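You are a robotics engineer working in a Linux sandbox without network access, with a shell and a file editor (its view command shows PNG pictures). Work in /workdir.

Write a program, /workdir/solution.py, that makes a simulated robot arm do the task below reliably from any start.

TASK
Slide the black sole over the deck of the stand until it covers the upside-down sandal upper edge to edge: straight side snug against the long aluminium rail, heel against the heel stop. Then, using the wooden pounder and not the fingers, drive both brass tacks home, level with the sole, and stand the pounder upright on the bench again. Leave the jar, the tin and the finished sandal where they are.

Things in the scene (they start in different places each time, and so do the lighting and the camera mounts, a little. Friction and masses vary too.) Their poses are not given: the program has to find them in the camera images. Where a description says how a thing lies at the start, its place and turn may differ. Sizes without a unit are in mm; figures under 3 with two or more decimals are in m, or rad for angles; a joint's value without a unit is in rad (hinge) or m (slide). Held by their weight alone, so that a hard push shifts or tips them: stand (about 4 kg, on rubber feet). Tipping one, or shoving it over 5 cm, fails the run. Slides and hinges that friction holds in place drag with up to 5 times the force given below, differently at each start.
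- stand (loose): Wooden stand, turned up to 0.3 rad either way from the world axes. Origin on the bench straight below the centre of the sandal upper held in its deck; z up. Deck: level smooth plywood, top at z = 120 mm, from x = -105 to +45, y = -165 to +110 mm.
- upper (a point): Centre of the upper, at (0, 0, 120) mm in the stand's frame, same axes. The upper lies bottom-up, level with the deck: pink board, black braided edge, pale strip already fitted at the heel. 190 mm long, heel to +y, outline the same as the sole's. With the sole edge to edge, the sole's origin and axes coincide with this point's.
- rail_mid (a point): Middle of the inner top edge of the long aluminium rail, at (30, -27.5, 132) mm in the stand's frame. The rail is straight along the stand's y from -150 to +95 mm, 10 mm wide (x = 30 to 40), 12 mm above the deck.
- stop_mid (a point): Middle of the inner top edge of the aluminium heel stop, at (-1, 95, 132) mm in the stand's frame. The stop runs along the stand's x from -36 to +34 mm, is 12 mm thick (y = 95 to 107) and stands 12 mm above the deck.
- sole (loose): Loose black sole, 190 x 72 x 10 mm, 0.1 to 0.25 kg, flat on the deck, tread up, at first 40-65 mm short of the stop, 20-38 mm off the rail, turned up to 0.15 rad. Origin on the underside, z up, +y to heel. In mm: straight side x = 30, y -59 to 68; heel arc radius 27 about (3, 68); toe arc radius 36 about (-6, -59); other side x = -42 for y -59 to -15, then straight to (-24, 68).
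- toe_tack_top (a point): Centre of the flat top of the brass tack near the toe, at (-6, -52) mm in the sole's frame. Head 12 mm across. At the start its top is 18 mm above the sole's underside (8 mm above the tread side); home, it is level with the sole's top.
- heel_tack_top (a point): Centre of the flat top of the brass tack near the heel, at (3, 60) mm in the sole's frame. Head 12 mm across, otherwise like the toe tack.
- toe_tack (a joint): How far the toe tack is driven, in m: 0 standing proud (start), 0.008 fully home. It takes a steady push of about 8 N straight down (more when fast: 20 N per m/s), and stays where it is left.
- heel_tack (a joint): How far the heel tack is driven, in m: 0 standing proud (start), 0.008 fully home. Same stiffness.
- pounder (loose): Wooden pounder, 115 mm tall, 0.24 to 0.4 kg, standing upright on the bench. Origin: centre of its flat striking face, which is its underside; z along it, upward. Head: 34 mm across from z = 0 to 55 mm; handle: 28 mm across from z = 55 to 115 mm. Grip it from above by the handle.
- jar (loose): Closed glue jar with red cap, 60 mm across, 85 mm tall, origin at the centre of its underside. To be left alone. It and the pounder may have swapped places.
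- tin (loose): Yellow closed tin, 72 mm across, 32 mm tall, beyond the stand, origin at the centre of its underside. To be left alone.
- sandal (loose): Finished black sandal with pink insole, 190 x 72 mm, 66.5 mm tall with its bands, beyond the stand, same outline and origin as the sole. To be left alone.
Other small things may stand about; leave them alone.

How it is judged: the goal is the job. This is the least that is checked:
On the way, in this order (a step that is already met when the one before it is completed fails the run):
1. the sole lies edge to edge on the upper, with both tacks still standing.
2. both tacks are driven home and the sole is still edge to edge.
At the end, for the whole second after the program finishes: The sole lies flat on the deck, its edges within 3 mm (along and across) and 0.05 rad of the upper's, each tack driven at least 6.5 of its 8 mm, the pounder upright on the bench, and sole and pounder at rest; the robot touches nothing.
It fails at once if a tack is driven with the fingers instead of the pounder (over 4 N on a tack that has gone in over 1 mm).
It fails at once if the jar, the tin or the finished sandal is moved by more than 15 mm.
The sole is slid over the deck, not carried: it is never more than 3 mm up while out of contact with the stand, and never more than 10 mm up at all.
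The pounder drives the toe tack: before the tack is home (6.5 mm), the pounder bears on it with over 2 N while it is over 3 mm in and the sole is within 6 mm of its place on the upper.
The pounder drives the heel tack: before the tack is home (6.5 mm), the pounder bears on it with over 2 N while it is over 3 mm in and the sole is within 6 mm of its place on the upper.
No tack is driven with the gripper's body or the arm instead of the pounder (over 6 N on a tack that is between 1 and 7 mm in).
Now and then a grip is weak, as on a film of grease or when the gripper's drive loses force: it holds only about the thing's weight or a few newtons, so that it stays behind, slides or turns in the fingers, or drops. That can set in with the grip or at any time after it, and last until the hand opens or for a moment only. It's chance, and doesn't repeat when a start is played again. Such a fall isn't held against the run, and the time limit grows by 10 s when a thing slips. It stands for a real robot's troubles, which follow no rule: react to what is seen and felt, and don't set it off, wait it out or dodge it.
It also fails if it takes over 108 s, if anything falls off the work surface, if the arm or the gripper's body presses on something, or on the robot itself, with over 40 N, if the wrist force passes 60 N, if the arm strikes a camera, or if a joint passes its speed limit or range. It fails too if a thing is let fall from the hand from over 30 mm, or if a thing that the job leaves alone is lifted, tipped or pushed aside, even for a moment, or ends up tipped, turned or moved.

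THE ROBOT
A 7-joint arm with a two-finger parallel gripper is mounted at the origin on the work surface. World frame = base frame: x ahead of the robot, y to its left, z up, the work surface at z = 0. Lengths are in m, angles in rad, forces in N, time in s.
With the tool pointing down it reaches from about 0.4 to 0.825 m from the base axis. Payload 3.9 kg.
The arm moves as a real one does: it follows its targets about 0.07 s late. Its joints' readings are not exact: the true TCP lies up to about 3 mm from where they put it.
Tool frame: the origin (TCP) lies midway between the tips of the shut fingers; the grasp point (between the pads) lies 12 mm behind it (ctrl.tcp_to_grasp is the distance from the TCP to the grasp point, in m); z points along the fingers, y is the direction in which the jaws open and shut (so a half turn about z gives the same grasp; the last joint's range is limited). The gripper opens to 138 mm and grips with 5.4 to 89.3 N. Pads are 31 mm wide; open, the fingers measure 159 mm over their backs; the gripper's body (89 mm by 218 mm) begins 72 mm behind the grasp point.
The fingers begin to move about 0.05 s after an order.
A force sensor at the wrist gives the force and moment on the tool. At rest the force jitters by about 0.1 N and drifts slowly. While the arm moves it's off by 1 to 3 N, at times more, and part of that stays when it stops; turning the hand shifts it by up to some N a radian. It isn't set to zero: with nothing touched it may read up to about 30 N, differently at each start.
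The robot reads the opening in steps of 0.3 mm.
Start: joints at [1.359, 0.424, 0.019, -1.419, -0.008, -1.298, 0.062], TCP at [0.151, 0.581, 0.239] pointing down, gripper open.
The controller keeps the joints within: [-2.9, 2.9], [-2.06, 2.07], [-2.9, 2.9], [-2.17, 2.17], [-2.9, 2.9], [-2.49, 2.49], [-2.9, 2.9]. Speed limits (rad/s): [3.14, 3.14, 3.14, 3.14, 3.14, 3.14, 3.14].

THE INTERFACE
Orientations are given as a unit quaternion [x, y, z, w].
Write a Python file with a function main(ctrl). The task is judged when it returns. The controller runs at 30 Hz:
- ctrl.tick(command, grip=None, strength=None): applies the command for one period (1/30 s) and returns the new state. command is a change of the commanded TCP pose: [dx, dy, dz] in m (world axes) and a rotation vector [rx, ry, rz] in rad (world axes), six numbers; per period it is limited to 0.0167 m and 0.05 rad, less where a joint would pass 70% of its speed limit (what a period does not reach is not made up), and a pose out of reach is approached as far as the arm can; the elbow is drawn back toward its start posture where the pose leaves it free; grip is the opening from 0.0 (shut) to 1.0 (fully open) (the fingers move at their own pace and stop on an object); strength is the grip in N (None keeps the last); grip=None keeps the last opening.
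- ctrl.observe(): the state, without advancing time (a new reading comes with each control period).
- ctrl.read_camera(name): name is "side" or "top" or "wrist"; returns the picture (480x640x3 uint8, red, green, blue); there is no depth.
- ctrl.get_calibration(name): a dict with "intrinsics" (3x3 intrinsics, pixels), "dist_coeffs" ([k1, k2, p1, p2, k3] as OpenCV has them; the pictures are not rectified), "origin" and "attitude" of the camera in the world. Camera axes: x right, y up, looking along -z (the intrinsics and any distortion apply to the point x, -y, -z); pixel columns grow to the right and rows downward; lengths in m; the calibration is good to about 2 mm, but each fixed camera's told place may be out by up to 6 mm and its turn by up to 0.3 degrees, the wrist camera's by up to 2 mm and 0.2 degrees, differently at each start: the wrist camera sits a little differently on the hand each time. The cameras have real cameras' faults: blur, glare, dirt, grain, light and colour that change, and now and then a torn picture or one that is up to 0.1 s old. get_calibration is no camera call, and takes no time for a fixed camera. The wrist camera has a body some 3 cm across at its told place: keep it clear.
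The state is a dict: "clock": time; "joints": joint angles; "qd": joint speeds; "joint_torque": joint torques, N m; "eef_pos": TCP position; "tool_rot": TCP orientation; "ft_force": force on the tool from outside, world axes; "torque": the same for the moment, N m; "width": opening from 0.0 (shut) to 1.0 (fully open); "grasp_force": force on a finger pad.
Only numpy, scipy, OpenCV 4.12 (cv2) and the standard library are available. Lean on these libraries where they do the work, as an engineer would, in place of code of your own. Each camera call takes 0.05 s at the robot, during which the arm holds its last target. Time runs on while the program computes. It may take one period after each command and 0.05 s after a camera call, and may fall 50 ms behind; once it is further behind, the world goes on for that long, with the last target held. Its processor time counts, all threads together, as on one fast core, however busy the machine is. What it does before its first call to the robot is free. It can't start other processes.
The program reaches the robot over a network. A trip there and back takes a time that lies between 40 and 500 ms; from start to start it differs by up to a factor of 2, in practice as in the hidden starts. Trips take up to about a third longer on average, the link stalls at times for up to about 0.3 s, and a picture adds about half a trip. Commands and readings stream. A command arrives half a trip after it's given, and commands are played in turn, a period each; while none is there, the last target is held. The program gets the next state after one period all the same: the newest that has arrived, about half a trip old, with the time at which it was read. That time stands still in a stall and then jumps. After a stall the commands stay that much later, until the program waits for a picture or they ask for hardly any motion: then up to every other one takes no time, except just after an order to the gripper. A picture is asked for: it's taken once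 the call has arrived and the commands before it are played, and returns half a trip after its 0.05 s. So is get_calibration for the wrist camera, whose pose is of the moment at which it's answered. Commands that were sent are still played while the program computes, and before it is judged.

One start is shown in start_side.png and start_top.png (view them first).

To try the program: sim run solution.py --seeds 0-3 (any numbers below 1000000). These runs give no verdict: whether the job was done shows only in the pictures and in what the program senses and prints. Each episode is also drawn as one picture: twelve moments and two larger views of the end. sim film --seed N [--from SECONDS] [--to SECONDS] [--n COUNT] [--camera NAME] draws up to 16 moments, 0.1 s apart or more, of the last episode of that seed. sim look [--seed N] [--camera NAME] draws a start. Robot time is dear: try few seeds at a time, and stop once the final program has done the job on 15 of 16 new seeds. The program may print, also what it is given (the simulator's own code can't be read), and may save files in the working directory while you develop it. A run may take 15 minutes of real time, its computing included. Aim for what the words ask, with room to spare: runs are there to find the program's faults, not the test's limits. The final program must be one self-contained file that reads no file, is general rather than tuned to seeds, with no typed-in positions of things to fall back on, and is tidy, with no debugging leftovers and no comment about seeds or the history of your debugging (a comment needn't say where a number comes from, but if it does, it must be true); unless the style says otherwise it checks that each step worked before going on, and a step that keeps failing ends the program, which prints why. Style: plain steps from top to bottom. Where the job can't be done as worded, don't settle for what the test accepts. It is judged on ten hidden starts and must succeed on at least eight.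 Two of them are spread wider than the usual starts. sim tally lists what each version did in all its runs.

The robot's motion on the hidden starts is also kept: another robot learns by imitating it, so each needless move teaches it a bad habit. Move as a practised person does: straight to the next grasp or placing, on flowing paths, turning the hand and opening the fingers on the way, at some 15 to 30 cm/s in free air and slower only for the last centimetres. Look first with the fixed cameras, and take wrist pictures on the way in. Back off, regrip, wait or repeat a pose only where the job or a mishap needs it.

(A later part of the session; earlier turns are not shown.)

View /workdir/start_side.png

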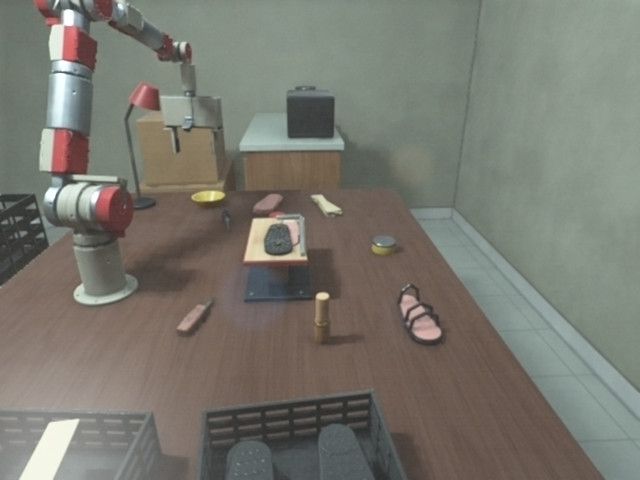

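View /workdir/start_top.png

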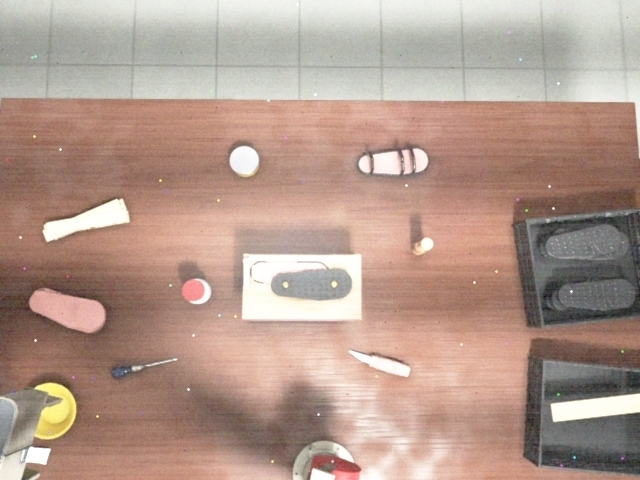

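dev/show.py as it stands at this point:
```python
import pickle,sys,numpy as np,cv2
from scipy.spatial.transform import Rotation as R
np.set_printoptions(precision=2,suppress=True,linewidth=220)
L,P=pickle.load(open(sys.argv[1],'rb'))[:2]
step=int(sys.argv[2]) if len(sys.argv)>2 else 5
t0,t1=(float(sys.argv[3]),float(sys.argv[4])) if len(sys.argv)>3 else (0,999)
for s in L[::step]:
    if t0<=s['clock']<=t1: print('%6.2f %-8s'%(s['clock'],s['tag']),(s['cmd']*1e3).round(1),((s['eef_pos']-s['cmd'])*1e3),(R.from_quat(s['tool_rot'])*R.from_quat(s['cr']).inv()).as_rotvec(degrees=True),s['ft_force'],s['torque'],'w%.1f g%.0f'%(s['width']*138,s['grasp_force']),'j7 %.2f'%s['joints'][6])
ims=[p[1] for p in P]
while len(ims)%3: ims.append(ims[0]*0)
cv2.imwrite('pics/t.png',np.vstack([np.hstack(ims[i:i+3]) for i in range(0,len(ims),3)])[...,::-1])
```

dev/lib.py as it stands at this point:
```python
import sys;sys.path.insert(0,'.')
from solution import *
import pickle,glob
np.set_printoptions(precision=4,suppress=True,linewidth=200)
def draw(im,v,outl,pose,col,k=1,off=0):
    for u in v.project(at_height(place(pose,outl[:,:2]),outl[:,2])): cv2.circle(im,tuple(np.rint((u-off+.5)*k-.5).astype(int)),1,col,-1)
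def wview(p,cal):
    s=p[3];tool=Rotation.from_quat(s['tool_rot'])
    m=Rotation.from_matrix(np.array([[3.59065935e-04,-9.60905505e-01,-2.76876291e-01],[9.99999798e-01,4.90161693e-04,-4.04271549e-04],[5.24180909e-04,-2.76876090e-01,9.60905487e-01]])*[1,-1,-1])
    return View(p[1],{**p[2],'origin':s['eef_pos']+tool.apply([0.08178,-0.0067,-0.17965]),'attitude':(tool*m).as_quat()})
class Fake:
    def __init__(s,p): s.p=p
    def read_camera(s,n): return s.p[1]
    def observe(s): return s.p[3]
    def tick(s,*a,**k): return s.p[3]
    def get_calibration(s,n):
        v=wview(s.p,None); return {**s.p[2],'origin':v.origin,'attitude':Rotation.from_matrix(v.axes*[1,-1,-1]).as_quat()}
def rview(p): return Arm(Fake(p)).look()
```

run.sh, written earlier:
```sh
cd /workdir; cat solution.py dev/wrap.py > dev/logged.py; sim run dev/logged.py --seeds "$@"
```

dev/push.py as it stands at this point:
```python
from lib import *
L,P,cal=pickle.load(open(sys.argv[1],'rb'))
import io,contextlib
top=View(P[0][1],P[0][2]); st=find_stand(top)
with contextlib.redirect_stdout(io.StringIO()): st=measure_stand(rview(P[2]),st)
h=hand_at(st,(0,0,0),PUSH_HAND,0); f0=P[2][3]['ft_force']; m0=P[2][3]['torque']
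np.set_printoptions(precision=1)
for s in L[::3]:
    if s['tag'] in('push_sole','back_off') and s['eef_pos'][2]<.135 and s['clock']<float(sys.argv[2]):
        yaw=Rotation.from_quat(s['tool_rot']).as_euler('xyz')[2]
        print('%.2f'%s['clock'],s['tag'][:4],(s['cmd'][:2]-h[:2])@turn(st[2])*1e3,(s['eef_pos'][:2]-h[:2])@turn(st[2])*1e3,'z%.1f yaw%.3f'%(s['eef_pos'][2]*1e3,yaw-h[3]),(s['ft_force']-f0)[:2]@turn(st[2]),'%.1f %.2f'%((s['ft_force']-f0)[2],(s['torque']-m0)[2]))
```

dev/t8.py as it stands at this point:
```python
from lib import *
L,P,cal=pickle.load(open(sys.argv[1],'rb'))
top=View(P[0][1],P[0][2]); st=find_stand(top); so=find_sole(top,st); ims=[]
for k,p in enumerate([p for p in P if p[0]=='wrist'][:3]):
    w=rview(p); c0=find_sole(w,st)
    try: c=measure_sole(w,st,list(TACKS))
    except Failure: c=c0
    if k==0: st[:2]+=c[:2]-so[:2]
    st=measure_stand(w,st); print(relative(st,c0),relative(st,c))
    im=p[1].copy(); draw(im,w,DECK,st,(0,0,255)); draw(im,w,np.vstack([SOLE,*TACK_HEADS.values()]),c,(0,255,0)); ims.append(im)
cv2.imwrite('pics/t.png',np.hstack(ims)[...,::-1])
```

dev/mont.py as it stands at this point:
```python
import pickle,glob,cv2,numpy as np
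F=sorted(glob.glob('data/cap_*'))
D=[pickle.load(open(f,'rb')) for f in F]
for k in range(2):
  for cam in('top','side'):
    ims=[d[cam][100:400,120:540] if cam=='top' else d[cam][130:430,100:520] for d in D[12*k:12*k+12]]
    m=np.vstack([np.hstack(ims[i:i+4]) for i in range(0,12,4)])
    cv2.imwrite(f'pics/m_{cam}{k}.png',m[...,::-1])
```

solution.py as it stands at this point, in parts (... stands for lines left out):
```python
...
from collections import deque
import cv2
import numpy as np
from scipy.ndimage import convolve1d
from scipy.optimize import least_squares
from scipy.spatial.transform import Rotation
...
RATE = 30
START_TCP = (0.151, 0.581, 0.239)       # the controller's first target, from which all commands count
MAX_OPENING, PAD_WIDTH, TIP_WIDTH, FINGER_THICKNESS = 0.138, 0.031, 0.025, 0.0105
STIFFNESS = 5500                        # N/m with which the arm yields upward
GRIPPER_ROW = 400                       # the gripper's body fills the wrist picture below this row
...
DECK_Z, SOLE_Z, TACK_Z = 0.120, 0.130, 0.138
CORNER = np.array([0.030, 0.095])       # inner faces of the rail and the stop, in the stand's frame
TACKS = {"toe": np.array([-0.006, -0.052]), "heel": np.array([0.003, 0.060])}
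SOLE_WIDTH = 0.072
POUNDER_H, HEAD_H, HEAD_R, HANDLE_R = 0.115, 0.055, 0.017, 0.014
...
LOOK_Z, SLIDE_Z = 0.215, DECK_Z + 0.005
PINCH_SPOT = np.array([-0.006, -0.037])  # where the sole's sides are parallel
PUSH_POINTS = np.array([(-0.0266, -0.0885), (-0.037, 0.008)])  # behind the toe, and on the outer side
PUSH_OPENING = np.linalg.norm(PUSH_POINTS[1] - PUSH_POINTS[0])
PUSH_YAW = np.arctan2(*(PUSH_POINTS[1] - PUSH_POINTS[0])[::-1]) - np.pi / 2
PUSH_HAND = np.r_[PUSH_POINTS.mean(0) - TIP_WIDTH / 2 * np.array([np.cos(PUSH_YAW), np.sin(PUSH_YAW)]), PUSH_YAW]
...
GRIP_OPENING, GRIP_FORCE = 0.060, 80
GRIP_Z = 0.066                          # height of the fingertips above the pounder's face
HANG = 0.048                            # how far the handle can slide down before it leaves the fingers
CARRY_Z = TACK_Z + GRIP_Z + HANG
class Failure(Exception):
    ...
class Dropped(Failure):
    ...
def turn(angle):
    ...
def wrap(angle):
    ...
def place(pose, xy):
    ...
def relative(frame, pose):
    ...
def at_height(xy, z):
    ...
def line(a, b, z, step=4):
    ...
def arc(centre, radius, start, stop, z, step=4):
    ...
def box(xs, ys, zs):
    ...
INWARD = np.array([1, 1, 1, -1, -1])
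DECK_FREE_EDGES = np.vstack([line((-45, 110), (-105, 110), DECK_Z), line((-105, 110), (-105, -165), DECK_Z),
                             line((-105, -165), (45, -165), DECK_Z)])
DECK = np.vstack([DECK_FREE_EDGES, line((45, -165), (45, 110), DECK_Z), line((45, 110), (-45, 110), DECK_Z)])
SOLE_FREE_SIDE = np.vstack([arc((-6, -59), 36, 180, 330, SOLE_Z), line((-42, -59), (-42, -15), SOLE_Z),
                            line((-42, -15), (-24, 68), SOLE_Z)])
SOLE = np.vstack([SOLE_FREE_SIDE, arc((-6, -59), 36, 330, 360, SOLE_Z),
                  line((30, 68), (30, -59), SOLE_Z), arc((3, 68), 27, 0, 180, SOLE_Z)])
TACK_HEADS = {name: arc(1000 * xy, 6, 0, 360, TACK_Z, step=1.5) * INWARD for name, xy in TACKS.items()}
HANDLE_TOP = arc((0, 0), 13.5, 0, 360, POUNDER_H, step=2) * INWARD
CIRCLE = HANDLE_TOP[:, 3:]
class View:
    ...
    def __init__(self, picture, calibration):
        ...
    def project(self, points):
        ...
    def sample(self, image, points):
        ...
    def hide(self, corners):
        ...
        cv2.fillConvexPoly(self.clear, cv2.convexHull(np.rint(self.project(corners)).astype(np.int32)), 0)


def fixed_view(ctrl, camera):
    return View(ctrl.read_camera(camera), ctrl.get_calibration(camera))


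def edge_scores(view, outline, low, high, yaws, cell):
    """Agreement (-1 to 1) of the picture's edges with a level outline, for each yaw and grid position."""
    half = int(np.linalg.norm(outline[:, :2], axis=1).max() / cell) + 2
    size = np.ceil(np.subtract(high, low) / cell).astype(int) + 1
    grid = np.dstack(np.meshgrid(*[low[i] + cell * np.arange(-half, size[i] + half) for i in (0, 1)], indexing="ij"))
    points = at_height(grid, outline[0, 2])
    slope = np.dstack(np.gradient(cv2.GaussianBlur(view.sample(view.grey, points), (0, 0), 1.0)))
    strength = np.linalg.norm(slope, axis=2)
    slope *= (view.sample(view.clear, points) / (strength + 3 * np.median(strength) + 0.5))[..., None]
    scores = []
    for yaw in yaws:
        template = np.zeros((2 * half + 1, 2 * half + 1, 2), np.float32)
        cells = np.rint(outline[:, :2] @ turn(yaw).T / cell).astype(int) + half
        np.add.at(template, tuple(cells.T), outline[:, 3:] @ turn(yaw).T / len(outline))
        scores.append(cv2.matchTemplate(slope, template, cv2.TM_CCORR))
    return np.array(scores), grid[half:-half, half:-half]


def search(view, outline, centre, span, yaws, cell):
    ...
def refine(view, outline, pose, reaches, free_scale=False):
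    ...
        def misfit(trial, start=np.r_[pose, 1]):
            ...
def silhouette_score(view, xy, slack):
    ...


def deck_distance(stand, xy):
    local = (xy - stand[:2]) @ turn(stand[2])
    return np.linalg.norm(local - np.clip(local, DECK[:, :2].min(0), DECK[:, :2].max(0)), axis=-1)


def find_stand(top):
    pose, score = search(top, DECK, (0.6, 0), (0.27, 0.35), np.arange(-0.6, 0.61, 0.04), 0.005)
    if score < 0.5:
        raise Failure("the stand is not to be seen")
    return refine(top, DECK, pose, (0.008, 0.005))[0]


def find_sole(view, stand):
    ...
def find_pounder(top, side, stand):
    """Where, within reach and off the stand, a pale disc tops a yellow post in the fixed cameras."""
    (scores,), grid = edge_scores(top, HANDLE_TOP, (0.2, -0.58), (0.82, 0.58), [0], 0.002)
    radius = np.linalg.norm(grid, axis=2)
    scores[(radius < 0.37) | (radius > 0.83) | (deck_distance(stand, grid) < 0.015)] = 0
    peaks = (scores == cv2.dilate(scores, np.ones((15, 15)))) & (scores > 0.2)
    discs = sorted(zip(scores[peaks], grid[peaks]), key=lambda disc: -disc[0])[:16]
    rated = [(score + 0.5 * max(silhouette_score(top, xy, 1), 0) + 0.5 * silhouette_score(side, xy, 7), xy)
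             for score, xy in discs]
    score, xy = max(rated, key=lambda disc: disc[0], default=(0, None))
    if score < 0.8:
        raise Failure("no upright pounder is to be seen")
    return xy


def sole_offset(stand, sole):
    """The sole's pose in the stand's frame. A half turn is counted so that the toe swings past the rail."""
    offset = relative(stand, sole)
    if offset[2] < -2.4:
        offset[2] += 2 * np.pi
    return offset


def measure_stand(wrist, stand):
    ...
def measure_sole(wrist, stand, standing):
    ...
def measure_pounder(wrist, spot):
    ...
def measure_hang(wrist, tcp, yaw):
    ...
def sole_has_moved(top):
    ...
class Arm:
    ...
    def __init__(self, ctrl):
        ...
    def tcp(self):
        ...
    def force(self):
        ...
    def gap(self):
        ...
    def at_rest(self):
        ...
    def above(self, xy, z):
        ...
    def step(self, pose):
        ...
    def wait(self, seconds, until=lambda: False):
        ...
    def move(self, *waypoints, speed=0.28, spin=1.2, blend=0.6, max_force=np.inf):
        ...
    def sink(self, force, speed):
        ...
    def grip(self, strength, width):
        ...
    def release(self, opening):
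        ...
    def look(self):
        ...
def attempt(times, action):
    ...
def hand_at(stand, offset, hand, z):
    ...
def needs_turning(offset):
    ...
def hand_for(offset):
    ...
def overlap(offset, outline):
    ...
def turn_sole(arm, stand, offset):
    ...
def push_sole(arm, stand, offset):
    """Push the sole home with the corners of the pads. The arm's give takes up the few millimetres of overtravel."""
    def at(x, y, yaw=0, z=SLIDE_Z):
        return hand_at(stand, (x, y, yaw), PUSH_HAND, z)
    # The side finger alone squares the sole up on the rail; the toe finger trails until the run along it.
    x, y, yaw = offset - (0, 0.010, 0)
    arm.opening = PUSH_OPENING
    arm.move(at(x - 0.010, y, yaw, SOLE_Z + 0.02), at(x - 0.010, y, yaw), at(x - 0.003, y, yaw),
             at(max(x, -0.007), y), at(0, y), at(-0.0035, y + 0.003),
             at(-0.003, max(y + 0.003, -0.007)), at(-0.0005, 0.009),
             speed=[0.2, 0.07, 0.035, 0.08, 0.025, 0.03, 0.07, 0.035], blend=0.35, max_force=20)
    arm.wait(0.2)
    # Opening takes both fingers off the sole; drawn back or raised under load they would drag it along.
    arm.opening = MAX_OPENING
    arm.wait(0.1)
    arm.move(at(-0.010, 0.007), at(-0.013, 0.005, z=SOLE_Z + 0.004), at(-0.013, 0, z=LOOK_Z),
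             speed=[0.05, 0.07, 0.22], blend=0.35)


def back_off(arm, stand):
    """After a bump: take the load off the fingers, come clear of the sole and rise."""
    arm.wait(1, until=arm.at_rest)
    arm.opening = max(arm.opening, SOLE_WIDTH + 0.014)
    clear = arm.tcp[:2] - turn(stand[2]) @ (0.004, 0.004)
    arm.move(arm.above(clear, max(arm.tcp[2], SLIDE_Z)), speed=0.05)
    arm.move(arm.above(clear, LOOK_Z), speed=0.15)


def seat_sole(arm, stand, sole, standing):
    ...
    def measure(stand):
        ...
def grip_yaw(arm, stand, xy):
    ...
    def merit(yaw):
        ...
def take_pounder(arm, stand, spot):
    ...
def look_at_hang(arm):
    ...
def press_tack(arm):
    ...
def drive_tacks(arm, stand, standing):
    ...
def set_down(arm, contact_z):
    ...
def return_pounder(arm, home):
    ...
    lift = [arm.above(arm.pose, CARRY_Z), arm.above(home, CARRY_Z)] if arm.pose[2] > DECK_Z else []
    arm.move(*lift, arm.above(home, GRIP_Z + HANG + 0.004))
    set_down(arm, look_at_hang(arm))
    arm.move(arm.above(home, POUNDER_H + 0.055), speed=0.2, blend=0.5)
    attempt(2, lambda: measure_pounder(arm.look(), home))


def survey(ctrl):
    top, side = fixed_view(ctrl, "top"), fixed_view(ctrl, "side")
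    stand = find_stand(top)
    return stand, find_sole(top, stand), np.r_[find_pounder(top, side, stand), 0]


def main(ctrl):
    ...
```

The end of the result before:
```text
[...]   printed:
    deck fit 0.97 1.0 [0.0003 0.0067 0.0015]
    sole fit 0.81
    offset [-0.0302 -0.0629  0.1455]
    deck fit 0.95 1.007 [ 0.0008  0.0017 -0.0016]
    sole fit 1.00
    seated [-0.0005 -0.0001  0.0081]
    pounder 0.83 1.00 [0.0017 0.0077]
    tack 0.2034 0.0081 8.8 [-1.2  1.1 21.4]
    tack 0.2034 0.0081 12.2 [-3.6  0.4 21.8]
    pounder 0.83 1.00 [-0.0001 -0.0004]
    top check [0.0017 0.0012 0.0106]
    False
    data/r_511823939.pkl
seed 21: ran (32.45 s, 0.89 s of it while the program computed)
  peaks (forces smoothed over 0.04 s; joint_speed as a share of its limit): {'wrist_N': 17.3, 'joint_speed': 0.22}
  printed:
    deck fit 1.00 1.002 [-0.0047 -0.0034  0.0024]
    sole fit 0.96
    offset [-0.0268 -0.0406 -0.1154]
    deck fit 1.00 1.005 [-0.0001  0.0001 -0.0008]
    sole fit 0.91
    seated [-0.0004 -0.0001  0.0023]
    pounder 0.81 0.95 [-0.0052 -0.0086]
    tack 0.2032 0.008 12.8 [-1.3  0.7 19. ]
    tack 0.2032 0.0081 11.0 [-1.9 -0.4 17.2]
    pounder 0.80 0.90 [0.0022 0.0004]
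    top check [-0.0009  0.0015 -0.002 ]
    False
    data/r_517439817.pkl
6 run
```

```bash
cd /workdir; python3 - <<'E'
s=open('solution.py').read()
a=s.index('    # The side finger alone squares'); b=s.index('def back_off')
s=s[:a]+'''    # Both fingers bring the heel against the stop, just short of the rail.
    behind = offset - (0.009, 0.005, 0)
    x = max(offset[0], -0.006)
    arm.opening = PUSH_OPENING
    arm.move(at(*behind, SOLE_Z + 0.02), at(*behind), at(*offset), at(x, max(offset[1], -0.006)), at(x, 0.007),
             speed=[0.2, 0.07, 0.035, 0.08, 0.04], blend=0.4, max_force=20)
    # The toe finger's friction would hold the sole askew, so it eases off and the side finger alone
    # squares the sole up on the rail. That finger then leaves straight back, so as not to drag or lift it.
    arm.move(at(x - 0.002, -0.011), at(0.002, -0.006), speed=[0.045, 0.025], blend=0.35, max_force=20)
    arm.wait(0.1)
    arm.move(at(-0.012, -0.006), at(-0.015, -0.006, z=SOLE_Z + 0.004), at(-0.015, -0.006, z=LOOK_Z),
             speed=[0.05, 0.07, 0.22], blend=0.35)


'''+s[b:]
open('solution.py','w').write(s)
E
sh dev/run.sh 10,14,15,18,19,22 | grep -v -e drawn -e hang -e fit -e tack -e pounder
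```

```text
seed 10: stopped at 31.40 s: the program stopped with an error, or used up its computing time (31.4 s, 1.25 s of it while the program computed)
  peaks (forces smoothed over 0.04 s; joint_speed as a share of its limit): {'wrist_N': 11.33, 'joint_speed': 0.37}
  printed:
    Traceback (most recent call last):
      File "/workdir/dev/logged.py", line 669, in main
        try: _main(s)
             ~~~~~^^^
      File "/workdir/dev/logged.py", line 646, in main
        stand = seat_sole(arm, stand, sole, standing)
      File "/workdir/dev/logged.py", line 530, in seat_sole
        raise Failure("the sole does not come to lie edge to edge on the upper")
    program.Failure: the sole does not come to lie edge to edge on the upper
    offset [-0.0395 -0.0239  3.0309]
    offset [-0.0304 -0.0301  0.0243]
    offset [-0.     -0.002  -0.0015]
    offset [-0.0016 -0.0004  0.026 ]
    offset [ 0.     -0.0023 -0.0012]
    data/r_574281408.pkl
seed 14: ran (30.28 s, 1.02 s of it while the program computed)
  peaks (forces smoothed over 0.04 s; joint_speed as a share of its limit): {'wrist_N': 20.51, 'joint_speed': 0.42}
  printed:
    offset [-0.0263 -0.0511  0.0646]
    seated [-0.0003 -0.0004 -0.0003]
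    top check [-0.0024  0.0008  0.0319]
    False
    data/r_573369068.pkl
seed 15: ran (29.49 s, 0.93 s of it while the program computed)
  peaks (forces smoothed over 0.04 s; joint_speed as a share of its limit): {'wrist_N': 24.13, 'joint_speed': 0.35}
  printed:
    offset [-0.0492 -0.0428 -0.0353]
    seated [-0.0002 -0.0004  0.    ]
    top check [-0.0012  0.0006  0.0186]
    False
    data/r_573350133.pkl
seed 18: ran (30.06 s, 0.99 s of it while the program computed)
  peaks (forces smoothed over 0.04 s; joint_speed as a share of its limit): {'wrist_N': 24.9, 'joint_speed': 0.22}
  printed:
    offset [-0.0199 -0.0503  0.0241]
    seated [ 0.     -0.0002  0.0005]
    top check [0.0008 0.001  0.0061]
    False
    data/r_573492040.pkl
seed 19: ran (33.6 s, 0.83 s of it while the program computed)
  peaks (forces smoothed over 0.04 s; joint_speed as a share of its limit): {'wrist_N': 21.86, 'joint_speed': 0.34}
  printed:
    offset [-0.0323 -0.0468  0.0114]
    seated [-0.0002 -0.0006  0.0006]
    top check [0.0003 0.001  0.0035]
    False
    data/r_602602413.pkl
seed 22: ran (43.16 s, 1.25 s of it while the program computed)
  peaks (forces smoothed over 0.04 s; joint_speed as a share of its limit): {'wrist_N': 22.61, 'joint_speed': 0.37}
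  printed:
    offset [-0.0331 -0.0488  3.2065]
    offset [-0.0259 -0.0305  0.0173]
    seated [-0.0002 -0.001  -0.0009]
    top check [-0.0009  0.0005  0.0042]
    False
    data/r_612297358.pkl
6 run
```

```bash
cd /workdir; sed -i 's/st=measure_stand(rview(P\[2\]),st)/st=measure_stand(rview(P[2]),st); st=measure_stand(rview(P[3]),st)/; s/f0=P\[2\]\[3\]\[.ft_force.\]; m0=P\[2\]/f0=P[3][3]["ft_force"]; m0=P[3]/' dev/push.py; python3 dev/push.py data/r_574281408.pkl 23; python3 dev/show.py data/r_574281408.pkl 1000 >/dev/null
```

```text
14.08 push [-34.  -33.7] [-38.6 -36.1] z130.8 yaw0.023 [-0.8 -0.7] -0.7 0.00
14.18 push [-30.6 -31.6] [-37.9 -35.9] z126.5 yaw0.023 [-0.3 -0.4] -0.7 0.00
14.31 push [-26.4 -27.7] [-37.1 -35.7] z123.1 yaw0.020 [-1.   0.5] 0.3 -0.00
14.41 push [-21.2 -22.3] [-37.5 -34.8] z122.1 yaw0.015 [-4.   0.1] 0.5 0.01
14.50 push [-15.7 -16.5] [-30.6 -33.2] z122.9 yaw0.008 [-0.3 -0.4] -0.7 0.00
14.61 push [-10.6 -10.7] [-24.3 -26.7] z123.5 yaw-0.005 [-1.4 -0.7] -1.0 -0.03
14.68 push [-7.1 -5.5] [-19.2 -20. ] z123.7 yaw-0.002 [-0.3  0.6] -0.9 -0.01
14.81 push [-6.1 -1.2] [-11.8 -10.9] z124.1 yaw-0.003 [-0.9  0.3] -2.0 -0.00
14.90 push [-6.   2.8] [-8.  -5.5] z124.2 yaw-0.004 [0.3 0.3] -1.2 -0.01
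14.99 push [-6.   5.7] [-6.1 -1.3] z124.3 yaw-0.005 [-0.1 -0.1] -0.9 -0.01
15.11 push [-6.   6.9] [-7.6 -0.3] z124.4 yaw-0.009 [-1.5 -2.8] -0.9 -0.07
15.18 push [-6.  7.] [-7.3 -0.3] z124.7 yaw-0.010 [ 0.1 -3.2] -1.0 -0.08
15.31 push [-6.   6.9] [-7.5 -0.3] z124.8 yaw-0.010 [-1.4 -3.2] -1.3 -0.09
15.39 push [-6.2  5.9] [-7.5  0. ] z124.8 yaw-0.008 [-1.2 -5.4] -0.9 -0.16
15.48 push [-6.5  2.5] [-7.5  0.2] z124.7 yaw-0.007 [-1.4 -6.7] -1.1 -0.16
15.57 push [-7. -2.] [-7.5  0.2] z124.7 yaw-0.007 [-1.3 -6.6] -1.4 -0.17
15.69 push [-7.5 -6.4] [-7.3 -0.2] z124.7 yaw-0.003 [-1.4 -4.4] -1.1 -0.11
15.80 push [-7.4 -9.6] [-7.2 -0.5] z124.4 yaw-0.003 [-0.3 -2.7] -1.2 -0.06
15.91 push [-5.8 -9.9] [-6.5 -1. ] z124.2 yaw0.003 [-0.4 -2.6] 0.5 -0.08
16.01 push [-3.6 -8.8] [-6.1 -1.4] z124.0 yaw0.009 [-0.6 -0.4] 1.4 -0.04
16.11 push [-1.4 -7.7] [-5.9 -3.5] z124.1 yaw0.007 [ 0.3 -0.8] -0.8 0.01
16.21 push [ 0.7 -6.7] [-3.9 -4.8] z124.4 yaw0.014 [ 0.2 -0.4] -0.7 0.12
16.31 push [ 1.8 -6.1] [-1.6 -5.1] z124.6 yaw0.006 [-1.   0.3] -0.9 0.03
16.38 push [ 2. -6.] [-0.2 -5.5] z124.6 yaw0.003 [-0.6 -0. ] -0.4 0.03
16.51 push [ 2. -6.] [ 0.8 -5.5] z124.5 yaw0.002 [-2.3  0.1] 1.1 0.11
16.60 push [ 1.9 -6. ] [ 0.8 -5.5] z124.5 yaw0.001 [-2.9  0.3] 2.1 0.14
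16.70 push [ 0.7 -6. ] [ 0.8 -5.5] z124.5 yaw0.001 [-3.2 -0.1] 2.3 0.15
16.77 push [-3.1 -6. ] [ 0.8 -5.5] z124.5 yaw0.000 [-3.4 -0.2] 2.3 0.16
16.90 push [-8. -6.] [ 0.7 -5.5] z124.5 yaw-0.000 [-3.5 -0.1] 2.4 0.16
17.00 push [-12.  -6.] [ 0.6 -5.5] z124.4 yaw-0.002 [-1.6  0.5] 1.4 0.10
17.10 push [-14.3  -6. ] [-1.  -5.9] z124.2 yaw-0.004 [2.3 0. ] -1.0 -0.01
17.21 push [-15.  -6.] [-8.9 -6.5] z126.5 yaw-0.005 [-0.7  1.2] -0.8 -0.01
17.31 push [-15.  -6.] [-14.9  -6.8] z133.9 yaw-0.004 [-1.3  0. ] -1.1 -0.00
19.22 push [-4.4 -4.9] [-6.4 -6.9] z132.0 yaw-0.003 [-0.6 -0.7] -1.1 0.00
19.31 push [-1.5 -3.2] [-6.4 -6.8] z127.2 yaw-0.004 [-0.6 -0.5] -0.7 0.00
19.41 push [ 0.4 -0.7] [-5.3 -6.1] z124.3 yaw-0.004 [ 0.3 -0.2] 0.2 -0.00
19.52 push [1.  2.8] [-6.2 -5.1] z122.0 yaw-0.006 [-0.7 -0.2] -0.5 0.01
19.61 push [1.1 5.7] [-4.3 -3.7] z122.7 yaw-0.008 [-0.7 -0.6] -0.4 -0.00
19.68 push [1.1 6.9] [-1.1 -2.1] z123.2 yaw-0.011 [-0.4  0.4] 0.0 0.00
19.81 push [1.1 7. ] [-2.2  1.1] z123.7 yaw-0.016 [-1.9 -3. ] -0.8 -0.12
19.91 push [1.1 7. ] [-1.8  1. ] z124.2 yaw-0.016 [-0.8 -3.3] -1.1 -0.07
20.01 push [0.9 6. ] [-1.3  1. ] z124.6 yaw-0.016 [-1.2 -3.7] -0.9 -0.08
20.11 push [0.6 2.5] [-0.8  0.8] z124.8 yaw-0.010 [-1.8 -3.4] -1.2 -0.14
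20.22 push [ 0.1 -1.9] [-0.9  1. ] z124.7 yaw-0.007 [-2.3 -6.1] -0.9 -0.21
20.28 push [-0.4 -6.3] [-0.9  0.8] z124.6 yaw-0.005 [-2.4 -3.8] -0.7 -0.19
20.41 push [-0.4 -9.4] [-0.8  0.5] z124.1 yaw-0.006 [-3.2 -1.2] -1.0 -0.17
20.52 push [ 0.6 -9. ] [-0.6 -0.1] z123.9 yaw0.002 [-4.3 -1.4] 1.3 -0.24
20.61 push [ 2.1 -7.2] [-0.  -1.1] z123.8 yaw0.008 [-4.8 -1.1] 1.9 -0.11
20.72 push [ 2.9 -6.1] [-0.1 -1.3] z123.8 yaw0.009 [-4.8  0.3] 0.7 -0.07
20.82 push [ 3.1 -6. ] [-0.2 -1.3] z123.9 yaw0.008 [-4.6  0.2] 0.2 -0.00
20.90 push [ 3.1 -6. ] [-0.  -1.1] z123.9 yaw0.007 [-6.3 -0.5] 1.1 -0.03
21.02 push [ 3. -6.] [ 0.  -1.1] z123.9 yaw0.007 [-7.   0.1] 1.6 -0.00
21.12 push [ 1.9 -6. ] [ 0.  -1.1] z123.9 yaw0.007 [-6.8 -0.3] 1.4 -0.00
21.21 push [-2. -6.] [ 0.  -1.1] z123.9 yaw0.007 [-7.  -0.2] 1.5 -0.00
21.29 push [-6.9 -6. ] [ 0.  -1.1] z123.9 yaw0.007 [-7.  -0.1] 1.6 -0.00
21.42 push [-10.9  -6. ] [-0.1 -1.1] z123.9 yaw0.005 [-3.8  0.3] -0.7 -0.04
21.52 push [-13.2  -6. ] [-0.8 -2.1] z124.9 yaw0.005 [ 0.6 -0.1] -0.1 -0.00
21.61 push [-13.9  -6. ] [-3.4 -3.6] z126.7 yaw0.002 [-0.1  0.6] -1.3 0.00
21.71 push [-13.9  -6. ] [-10.9  -5. ] z133.6 yaw-0.000 [0.2 0.2] -2.0 0.01
```

```bash
cd /workdir; python3 - <<'E'
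s=open('solution.py').read()
a=s.index('    behind = offset - (0.009'); b=s.index('def back_off')
s=s[:a]+'''    behind = offset - (0.009, 0.005, 0)
    touching = np.minimum(offset, (-0.006, -0.003, np.inf))
    arm.opening = PUSH_OPENING
    arm.move(at(*behind, SOLE_Z + 0.02), at(*behind), at(*touching), at(-0.006, max(touching[1], -0.006)),
             at(-0.006, 0.006), speed=[0.2, 0.07, 0.035, 0.08, 0.04], blend=0.4, max_force=20)
    # The toe finger's friction would hold the sole askew, so it eases off and the side finger alone
    # squares the sole up on the rail. That finger then leaves straight back, so as not to drag or lift it.
    arm.move(at(-0.011, -0.014), at(-0.009, -0.013), at(0.002, -0.005),
             speed=[0.06, 0.012, 0.035], blend=0.35, max_force=20)
    arm.wait(0.1)
    arm.move(at(-0.012, -0.005), at(-0.015, -0.005, z=SOLE_Z + 0.004), at(-0.015, -0.005, z=LOOK_Z),
             speed=[0.05, 0.07, 0.22], blend=0.35)


'''+s[b:]
open('solution.py','w').write(s)
E
sh dev/run.sh 10,22,23-26 | grep -v -e drawn -e hang -e fit
```

```text
seed 10: ran (39.33 s, 1.12 s of it while the program computed)
  peaks (forces smoothed over 0.04 s; joint_speed as a share of its limit): {'wrist_N': 26.31, 'joint_speed': 0.37}
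  printed:
    offset [-0.0395 -0.0239  3.031 ]
    offset [-0.0315 -0.0295  0.0245]
    seated [-0.     -0.0003 -0.0008]
    pounder 0.74 1.00 [-0.0022  0.0037]
    tack 0.2042 0.0081 11.8 [-3.7  1.7 20.9]
    tack 0.2042 0.0081 11.9 [-4.4  0.8 22.7]
    pounder 0.74 1.00 [-0.0003  0.0021]
    top check [ 0.0008 -0.0009  0.0021]
    False
    data/r_675917238.pkl
seed 22: ran (42.68 s, 1.17 s of it while the program computed)
  peaks (forces smoothed over 0.04 s; joint_speed as a share of its limit): {'wrist_N': 22.77, 'joint_speed': 0.37}
  printed:
    offset [-0.0331 -0.0488  3.2065]
    offset [-0.0266 -0.0296  0.0172]
    seated [-0.0001 -0.     -0.0013]
    pounder 0.86 0.98 [-0.0001  0.0027]
    tack 0.2035 0.0081 11.6 [-2.9  0.8 19.4]
    tack 0.2035 0.0081 11.7 [-3.8  0.3 18. ]
    pounder 0.86 1.00 [-0.0001  0.0009]
    top check [-0.0006  0.003  -0.0002]
    False
    data/r_677371381.pkl
seed 23: ran (33.37 s, 0.99 s of it while the program computed)
  peaks (forces smoothed over 0.04 s; joint_speed as a share of its limit): {'wrist_N': 19.28, 'joint_speed': 0.22}
  printed:
    offset [-0.0257 -0.0428 -0.0847]
    seated [-0.0003 -0.0001  0.0005]
    pounder 0.60 0.74 [-0.0039  0.0053]
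    tack 0.2036 0.0081 12.9 [-3.2 -0.5 18.9]
    tack 0.2036 0.0081 12.9 [-2.7 -0.3 19.2]
    pounder 0.61 0.74 [0.0006 0.001 ]
    top check [-0.0017  0.0042  0.0032]
    False
    data/r_673130137.pkl
seed 24: ran (43.15 s, 1.19 s of it while the program computed)
  peaks (forces smoothed over 0.04 s; joint_speed as a share of its limit): {'wrist_N': 16.2, 'joint_speed': 0.36}
  printed:
    offset [-0.0429 -0.0532  3.1688]
    offset [-0.0308 -0.0179  0.0233]
    seated [-0.0002 -0.0005  0.0002]
    pounder 0.52 0.74 [ 0.0093 -0.0047]
    tack 0.2037 0.008 12.8 [-1.2  0.2 19.2]
    tack 0.2037 0.008 12.6 [-2.1 -0.7 19.1]
    pounder 0.53 0.81 [-0.002   0.0007]
    top check [-0.0003  0.0019 -0.0012]
    False
    data/r_680485776.pkl
seed 25: ran (32.78 s, 0.97 s of it while the program computed)
  peaks (forces smoothed over 0.04 s; joint_speed as a share of its limit): {'wrist_N': 24.44, 'joint_speed': 0.22}
  printed:
    offset [-0.0379 -0.0601  0.0853]
    seated [-0.0002 -0.0004 -0.0014]
    pounder 0.77 0.81 [0.0028 0.0008]
    tack 0.2031 0.008 9.8 [-1.8  0.8 20.5]
    tack 0.2032 0.0081 11.5 [-2.5  0.1 17.5]
    pounder 0.78 0.83 [-0.0004  0.0004]
    top check [-0.002   0.0018 -0.0004]
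    False
    data/r_703783411.pkl
seed 26: ran (32.78 s, 1.03 s of it while the program computed)
  peaks (forces smoothed over 0.04 s; joint_speed as a share of its limit): {'wrist_N': 21.38, 'joint_speed': 0.29}
  printed:
    offset [-0.0231 -0.0514 -0.0994]
    seated [ 0.0001 -0.0003 -0.001 ]
    pounder 0.69 1.00 [0.0028 0.0009]
    tack 0.2115 0.0077 12.4 [-2.6  2.  19.8]
    The handle slid in the fingers: taking a new grip.
    tack 0.2048 0.008 12.4 [-2.7  1.3 19.1]
    pounder 0.66 0.95 [0.0035 0.0016]
    top check [0.0011 0.0003 0.0039]
    False
    data/r_708676058.pkl
6 run
```

```bash
cd /workdir; python3 dev/t8.py data/r_680485776.pkl 2>&1 | tail -3; cat > dev/knock.py <<'E'

def knock(arm, stand, home, ang):
    d=np.array([np.cos(ang),np.sin(ang)]); arm.opening=0
    yaw=np.arctan2(home[1],home[0])
    arm.move(np.r_[home[:2]-.05*d,.18,yaw],np.r_[home[:2]-.05*d,.098,yaw],np.r_[home[:2]+.015*d,.098,yaw],np.r_[home[:2]+.015*d,.2,yaw],speed=[.3,.2,.08,.2],blend=.3)
E
cat > dev/exp2_body.py <<'E'
def main(ctrl):
    stand, sole, home = survey(ctrl)
    arm = Arm(ctrl)
    ang=(home[0]*1e4)%6.28
    d=np.array([np.cos(ang),np.sin(ang)])
    if deck_distance(stand,home[:2]+.1*d)<.05 or deck_distance(stand,home[:2]-.06*d)<.04: ang=np.sign(home[1])*.5
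    d=np.array([np.cos(ang),np.sin(ang)])
    knock(arm,stand,home,ang); arm.opening=.06
    arm.move(arm.above(home[:2]+.075*d,.13)); arm.wait(.7); arm.look()
    arm.move(np.r_[START_TCP,1.32]); fixed_view(ctrl,'top'); fixed_view(ctrl,'side'); print(home,ang)
E
cat solution.py dev/knock.py dev/exp2_body.py dev/wrap.py > dev/exp2.py; sim run dev/exp2.py --seeds 3,8,9,11,12,20 | grep -e data -e seed | tee /tmp/o; python3 - <<'E'
import pickle,cv2,numpy as np,re
F=re.findall(r'data/\S+',open('/tmp/o').read()); open('data/lying.txt','w').write('\n'.join(F))
P=[pickle.load(open(f,'rb'))[1] for f in F]
cv2.imwrite('pics/t.png',np.vstack([np.hstack([p[k][1] for p in P[i:i+3]]) for i in (0,3) for k in (2,3)])[...,::-1])
E
```

View /workdir/pics/t.png

```text
sole fit 0.94
deck fit 0.98 1.006 [ 0.0015 -0.0001  0.0003]
[-0.0008 -0.0053  0.012 ] [-0.0005 -0.0004 -0.    ]
seed 3: ran (13.82 s, 0.33 s of it while the program computed)
    data/r_744695709.pkl
seed 8: ran (15.27 s, 0.33 s of it while the program computed)
    data/r_744014937.pkl
seed 9: ran (15.03 s, 0.33 s of it while the program computed)
    data/r_744638520.pkl
seed 11: ran (11.43 s, 0.32 s of it while the program computed)
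    data/r_741511268.pkl
seed 12: ran (10.5 s, 0.33 s of it while the program computed)
    data/r_750675769.pkl
seed 20: ran (14.35 s, 0.36 s of it while the program computed)
    data/r_755343083.pkl
seed 3 drawn, picture: /workdir/pics/film_83_3.png
seed 8 drawn, picture: /workdir/pics/film_83_8.png
seed 9 drawn, picture: /workdir/pics/film_83_9.png
seed 11 drawn, picture: /workdir/pics/film_83_11.png
seed 12 drawn, picture: /workdir/pics/film_83_12.png
seed 20 drawn, picture: /workdir/pics/film_83_20.png
```

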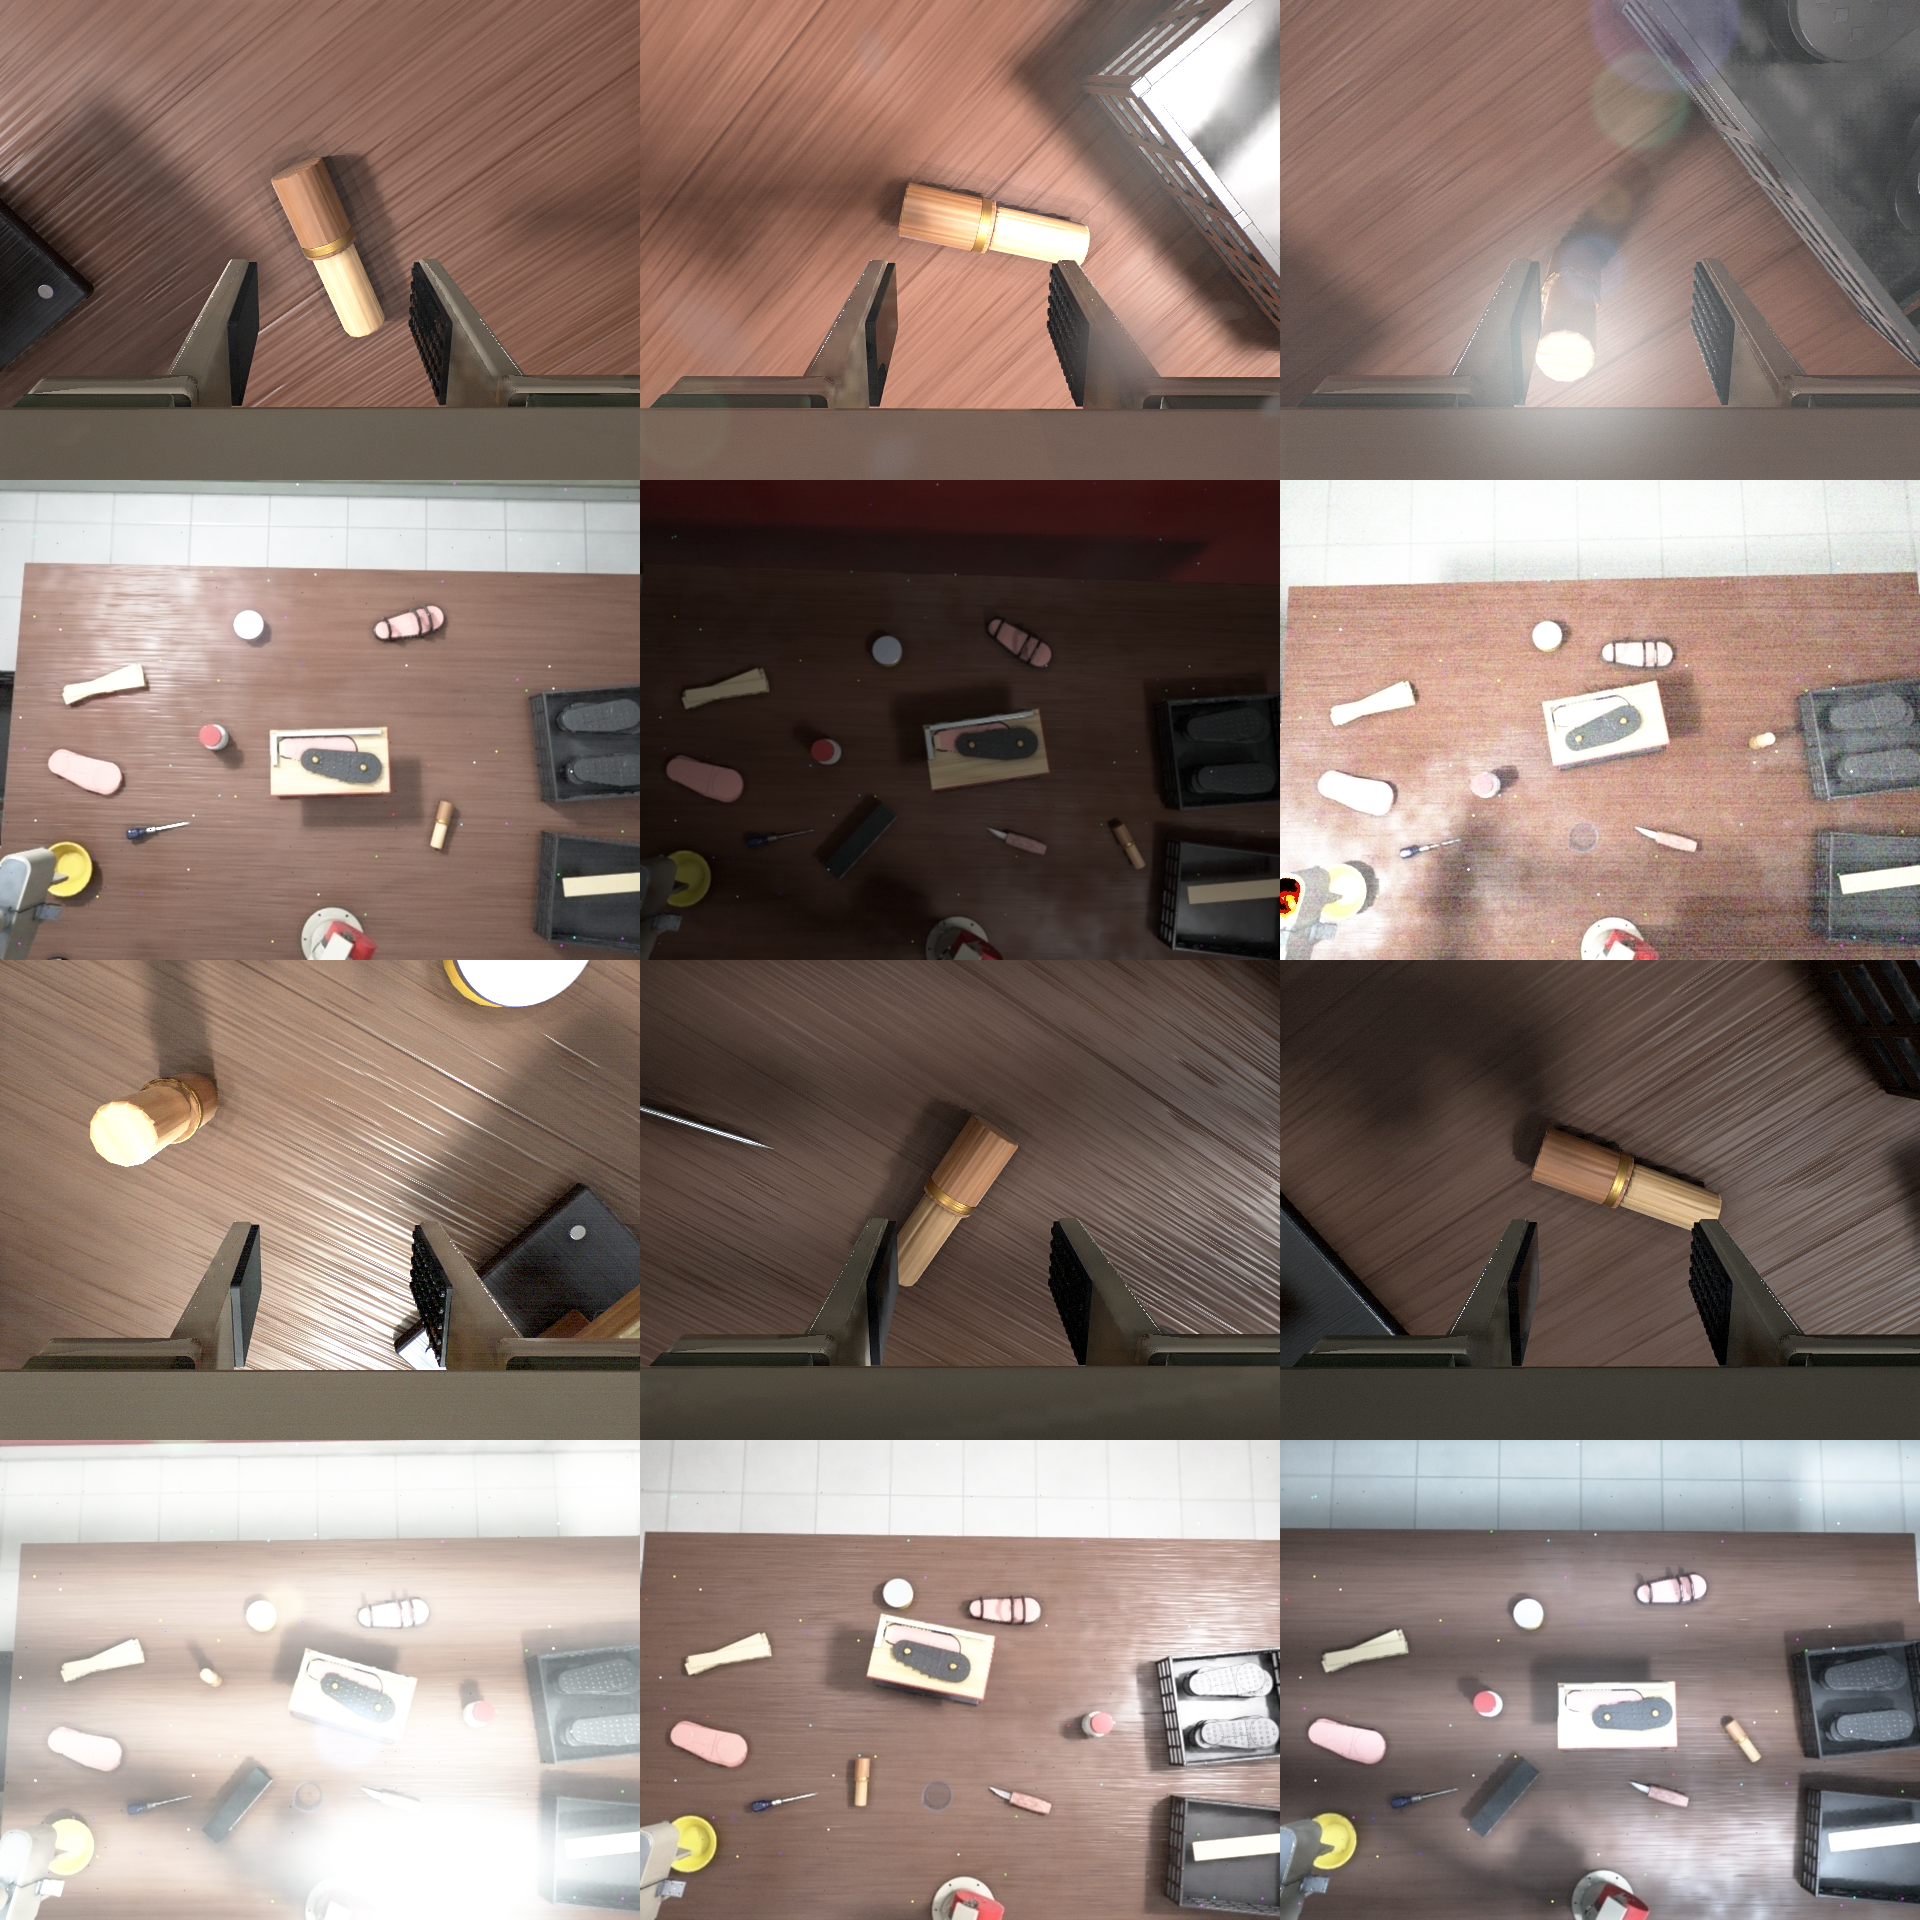

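```bash
cd /workdir; python3 - <<'E'
s=open('solution.py').read()
a=s.index('def edge_scores'); b=s.index('    points = at_height(grid, outline[0, 2])')
s=s[:a]+'''def plan_grid(low, high, margin, cell):
    """Level grid of points from low to high, with a margin of some cells all round."""
    size = np.ceil(np.subtract(high, low) / cell).astype(int) + 1
    return np.dstack(np.meshgrid(*[low[i] + cell * np.arange(-margin, size[i] + margin) for i in (0, 1)], indexing="ij"))


def edge_scores(view, outline, low, high, yaws, cell):
    """Agreement (-1 to 1) of the picture's edges with a level outline, for each yaw and grid position."""
    half = int(np.linalg.norm(outline[:, :2], axis=1).max() / cell) + 2
    grid = plan_grid(low, high, half, cell)
'''+s[b:]
s=s.replace('''def sole_offset(''','''def find_lying_pounder(view, stand, centre, span, cell):
    """Pose (x, y of its middle, yaw from head to handle) of a pounder lying within reach on the bench, or None."""
    half = int(0.075 / cell)
    grid = plan_grid(np.subtract(centre, span), np.add(centre, span), half, cell)
    plans = [view.sample(image, at_height(grid, HEAD_R)) for image in (view.yellow, view.grey)]
    grid = grid[half:-half, half:-half]
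    allowed = within_reach(grid) & (deck_distance(stand, grid) > 0.01)
    best_score, best = 0.55, None
    for yaw in np.arange(-np.pi, np.pi, 40 * cell):
        along, across = np.moveaxis(plan_grid((0, 0), (0, 0), half, cell) @ turn(yaw), 2, 0)
        along += POUNDER_H / 2
        head = (along > 0) & (along <= HEAD_H) & (abs(across) < HEAD_R)
        handle = (along > HEAD_H) & (along < POUNDER_H) & (abs(across) < HANDLE_R)
        scores = allowed * np.mean([cv2.matchTemplate(plan, np.float32(handle + shade * head), cv2.TM_CCOEFF_NORMED)
                                    for plan, shade in zip(plans, (0.8, 0.4))], axis=0)
        if scores.max() > best_score:
            best_score, best = scores.max(), np.r_[grid.reshape(-1, 2)[scores.argmax()], yaw]
    print("lying", round(float(best_score), 2), best)  # DEV
    return best


def sole_offset(''')
s=s.replace('''    radius = np.linalg.norm(grid, axis=2)
    scores[(radius < 0.37) | (radius > 0.83) | (deck_distance(stand, grid) < 0.015)] = 0''','''    scores *= within_reach(grid) & (deck_distance(stand, grid) > 0.015)''')
s=s.replace('''def find_stand(''','''def within_reach(xy):
    return np.abs(np.linalg.norm(xy, axis=-1) - 0.6) < 0.23


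def find_stand(''')
s=s.replace('''def survey(''','''def raise_pounder(arm, stand, lying):
    """Stand a fallen pounder up: pinched lightly by the end of its handle, it pivots on its rim. Returns its place."""
    def hand_yaw(lying):
        bearing = np.arctan2(lying[1], lying[0])
        return bearing + wrap(2 * (lying[2] - bearing)) / 2

    arm.opening = 0.1
    arm.move(np.r_[lying[:2], DECK_Z + 0.045, hand_yaw(lying)])
    lying = find_lying_pounder(arm.look(), stand, lying[:2], 0.025, 0.0015)
    if lying is None:
        raise Failure("the wrist camera does not make out the fallen pounder")
    yaw = arm.pose[3] + wrap(2 * (lying[2] - arm.pose[3])) / 2
    pivot = np.array([POUNDER_H - 0.007, HEAD_R])  # from the rim on the bench to the pinch: along, up
    swing = [turn(angle) @ pivot + (0.005 - POUNDER_H / 2, -0.009) for angle in np.linspace(0, 1.62, 12)]
    waypoints = [np.r_[place(lying, (along, 0)), z, yaw] for along, z in swing]
    for pose in waypoints:
        extent = (0.05, 0.115) if pose[2] < 0.06 else (0.02, 0.07)  # the gripper's body, or only its fingers
        corners = box((-1, 0, 1), np.linspace(-1, 1, 7), [0])[:, :2] * extent
        if deck_distance(stand, place(pose[[0, 1, 3]], corners)).min() == 0:
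            raise Failure("the fallen pounder lies too close to the stand to be gripped")
    arm.opening = 0.05
    arm.move(np.r_[waypoints[0][:2], 0.1, yaw], waypoints[0] + (0, 0, 0.03, 0), waypoints[0],
             speed=[0.2, 0.15, 0.06], blend=0.5, max_force=15)
    arm.grip(6, 2 * HANDLE_R)
    arm.move(*waypoints[1:], speed=0.08, max_force=25)
    arm.wait(0.3)
    arm.release(GRIP_OPENING)
    arm.move(arm.above(arm.pose, POUNDER_H + 0.065), speed=0.2)
    return np.r_[place(lying, (-POUNDER_H / 2 - HEAD_R, 0)), 0]


def survey(''')
open('solution.py','w').write(s)
E
cat > dev/t10.py <<'E'
from lib import *
import time
for f in open('data/lying.txt').read().split():
    L,P,cal=pickle.load(open(f,'rb')); top=View(P[3][1],P[3][2]); side=View(P[4][1],P[4][2]); st=find_stand(top)
    t=time.process_time(); l=find_lying_pounder(top,st,(.5,0),(.33,.58),.005); print(time.process_time()-t)
    try: print('upright',find_pounder(top,side,st))
    except Failure as e: print(e)
    if l is not None: t=time.process_time(); find_lying_pounder(rview(P[2]),st,l[:2],.025,.0015); print(time.process_time()-t)
    print()
for f in sorted(glob.glob('data/cap_*')):
    d=pickle.load(open(f,'rb')); top=View(d['top'],d['top_cal']); find_lying_pounder(top,find_stand(top),(.5,0),(.33,.58),.005)
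E
python3 dev/t10.py | grep -v -e bearings -e look
```

```text
lying 0.88 [ 0.29   -0.27    2.8584]
0.04733782799999997
upright [ 0.286 -0.246]
lying 0.78 [ 0.2845 -0.2605  2.9184]
0.18428428900000005

lying 0.8 [ 0.255  -0.425  -2.5416]
0.04539942000000008
upright [ 0.23  -0.414]
lying 0.59 [ 0.2585 -0.4185 -2.6016]
0.1858902280000001

lying 0.55 None
0.05385000700000009
upright [ 0.506 -0.378]

lying 0.55 None
0.04703937499999977
upright [0.564 0.308]

lying 0.86 [ 0.31    0.26   -3.1416]
0.04406160399999992
upright [0.356 0.238]
lying 0.69 [0.309  0.256  3.0984]
0.19467018700000027

lying 0.84 [ 0.395  -0.365  -2.5416]
0.05630851300000028
upright [ 0.36 -0.36]
lying 0.77 [ 0.3955 -0.3525 -2.4816]
0.19099672300000003

lying 0.64 [ 0.545   0.37   -2.3416]
lying 0.72 [ 0.525  -0.33   -1.1416]
lying 0.7 [ 0.39   -0.28   -1.7416]
lying 0.73 [ 0.56   -0.32    1.8584]
lying 0.73 [ 0.43   -0.36   -1.3416]
lying 0.62 [0.415  0.425  1.4584]
lying 0.6 [ 0.395   0.4    -1.3416]
lying 0.69 [ 0.535  -0.35    2.0584]
lying 0.59 [0.63   0.54   1.6584]
lying 0.55 None
lying 0.6 [ 0.495   0.325  -2.3416]
lying 0.55 None
lying 0.67 [0.41   0.235  1.6584]
lying 0.55 None
lying 0.56 [0.63   0.54   1.6584]
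lying 0.68 [ 0.395   0.355  -1.7416]
lying 0.74 [0.525  0.435  1.2584]
lying 0.55 None
lying 0.55 None
lying 0.74 [0.52   0.34   1.2584]
lying 0.55 None
lying 0.69 [ 0.49   -0.36    1.6584]
lying 0.55 None
lying 0.65 [ 0.38    0.355  -1.3416]
```

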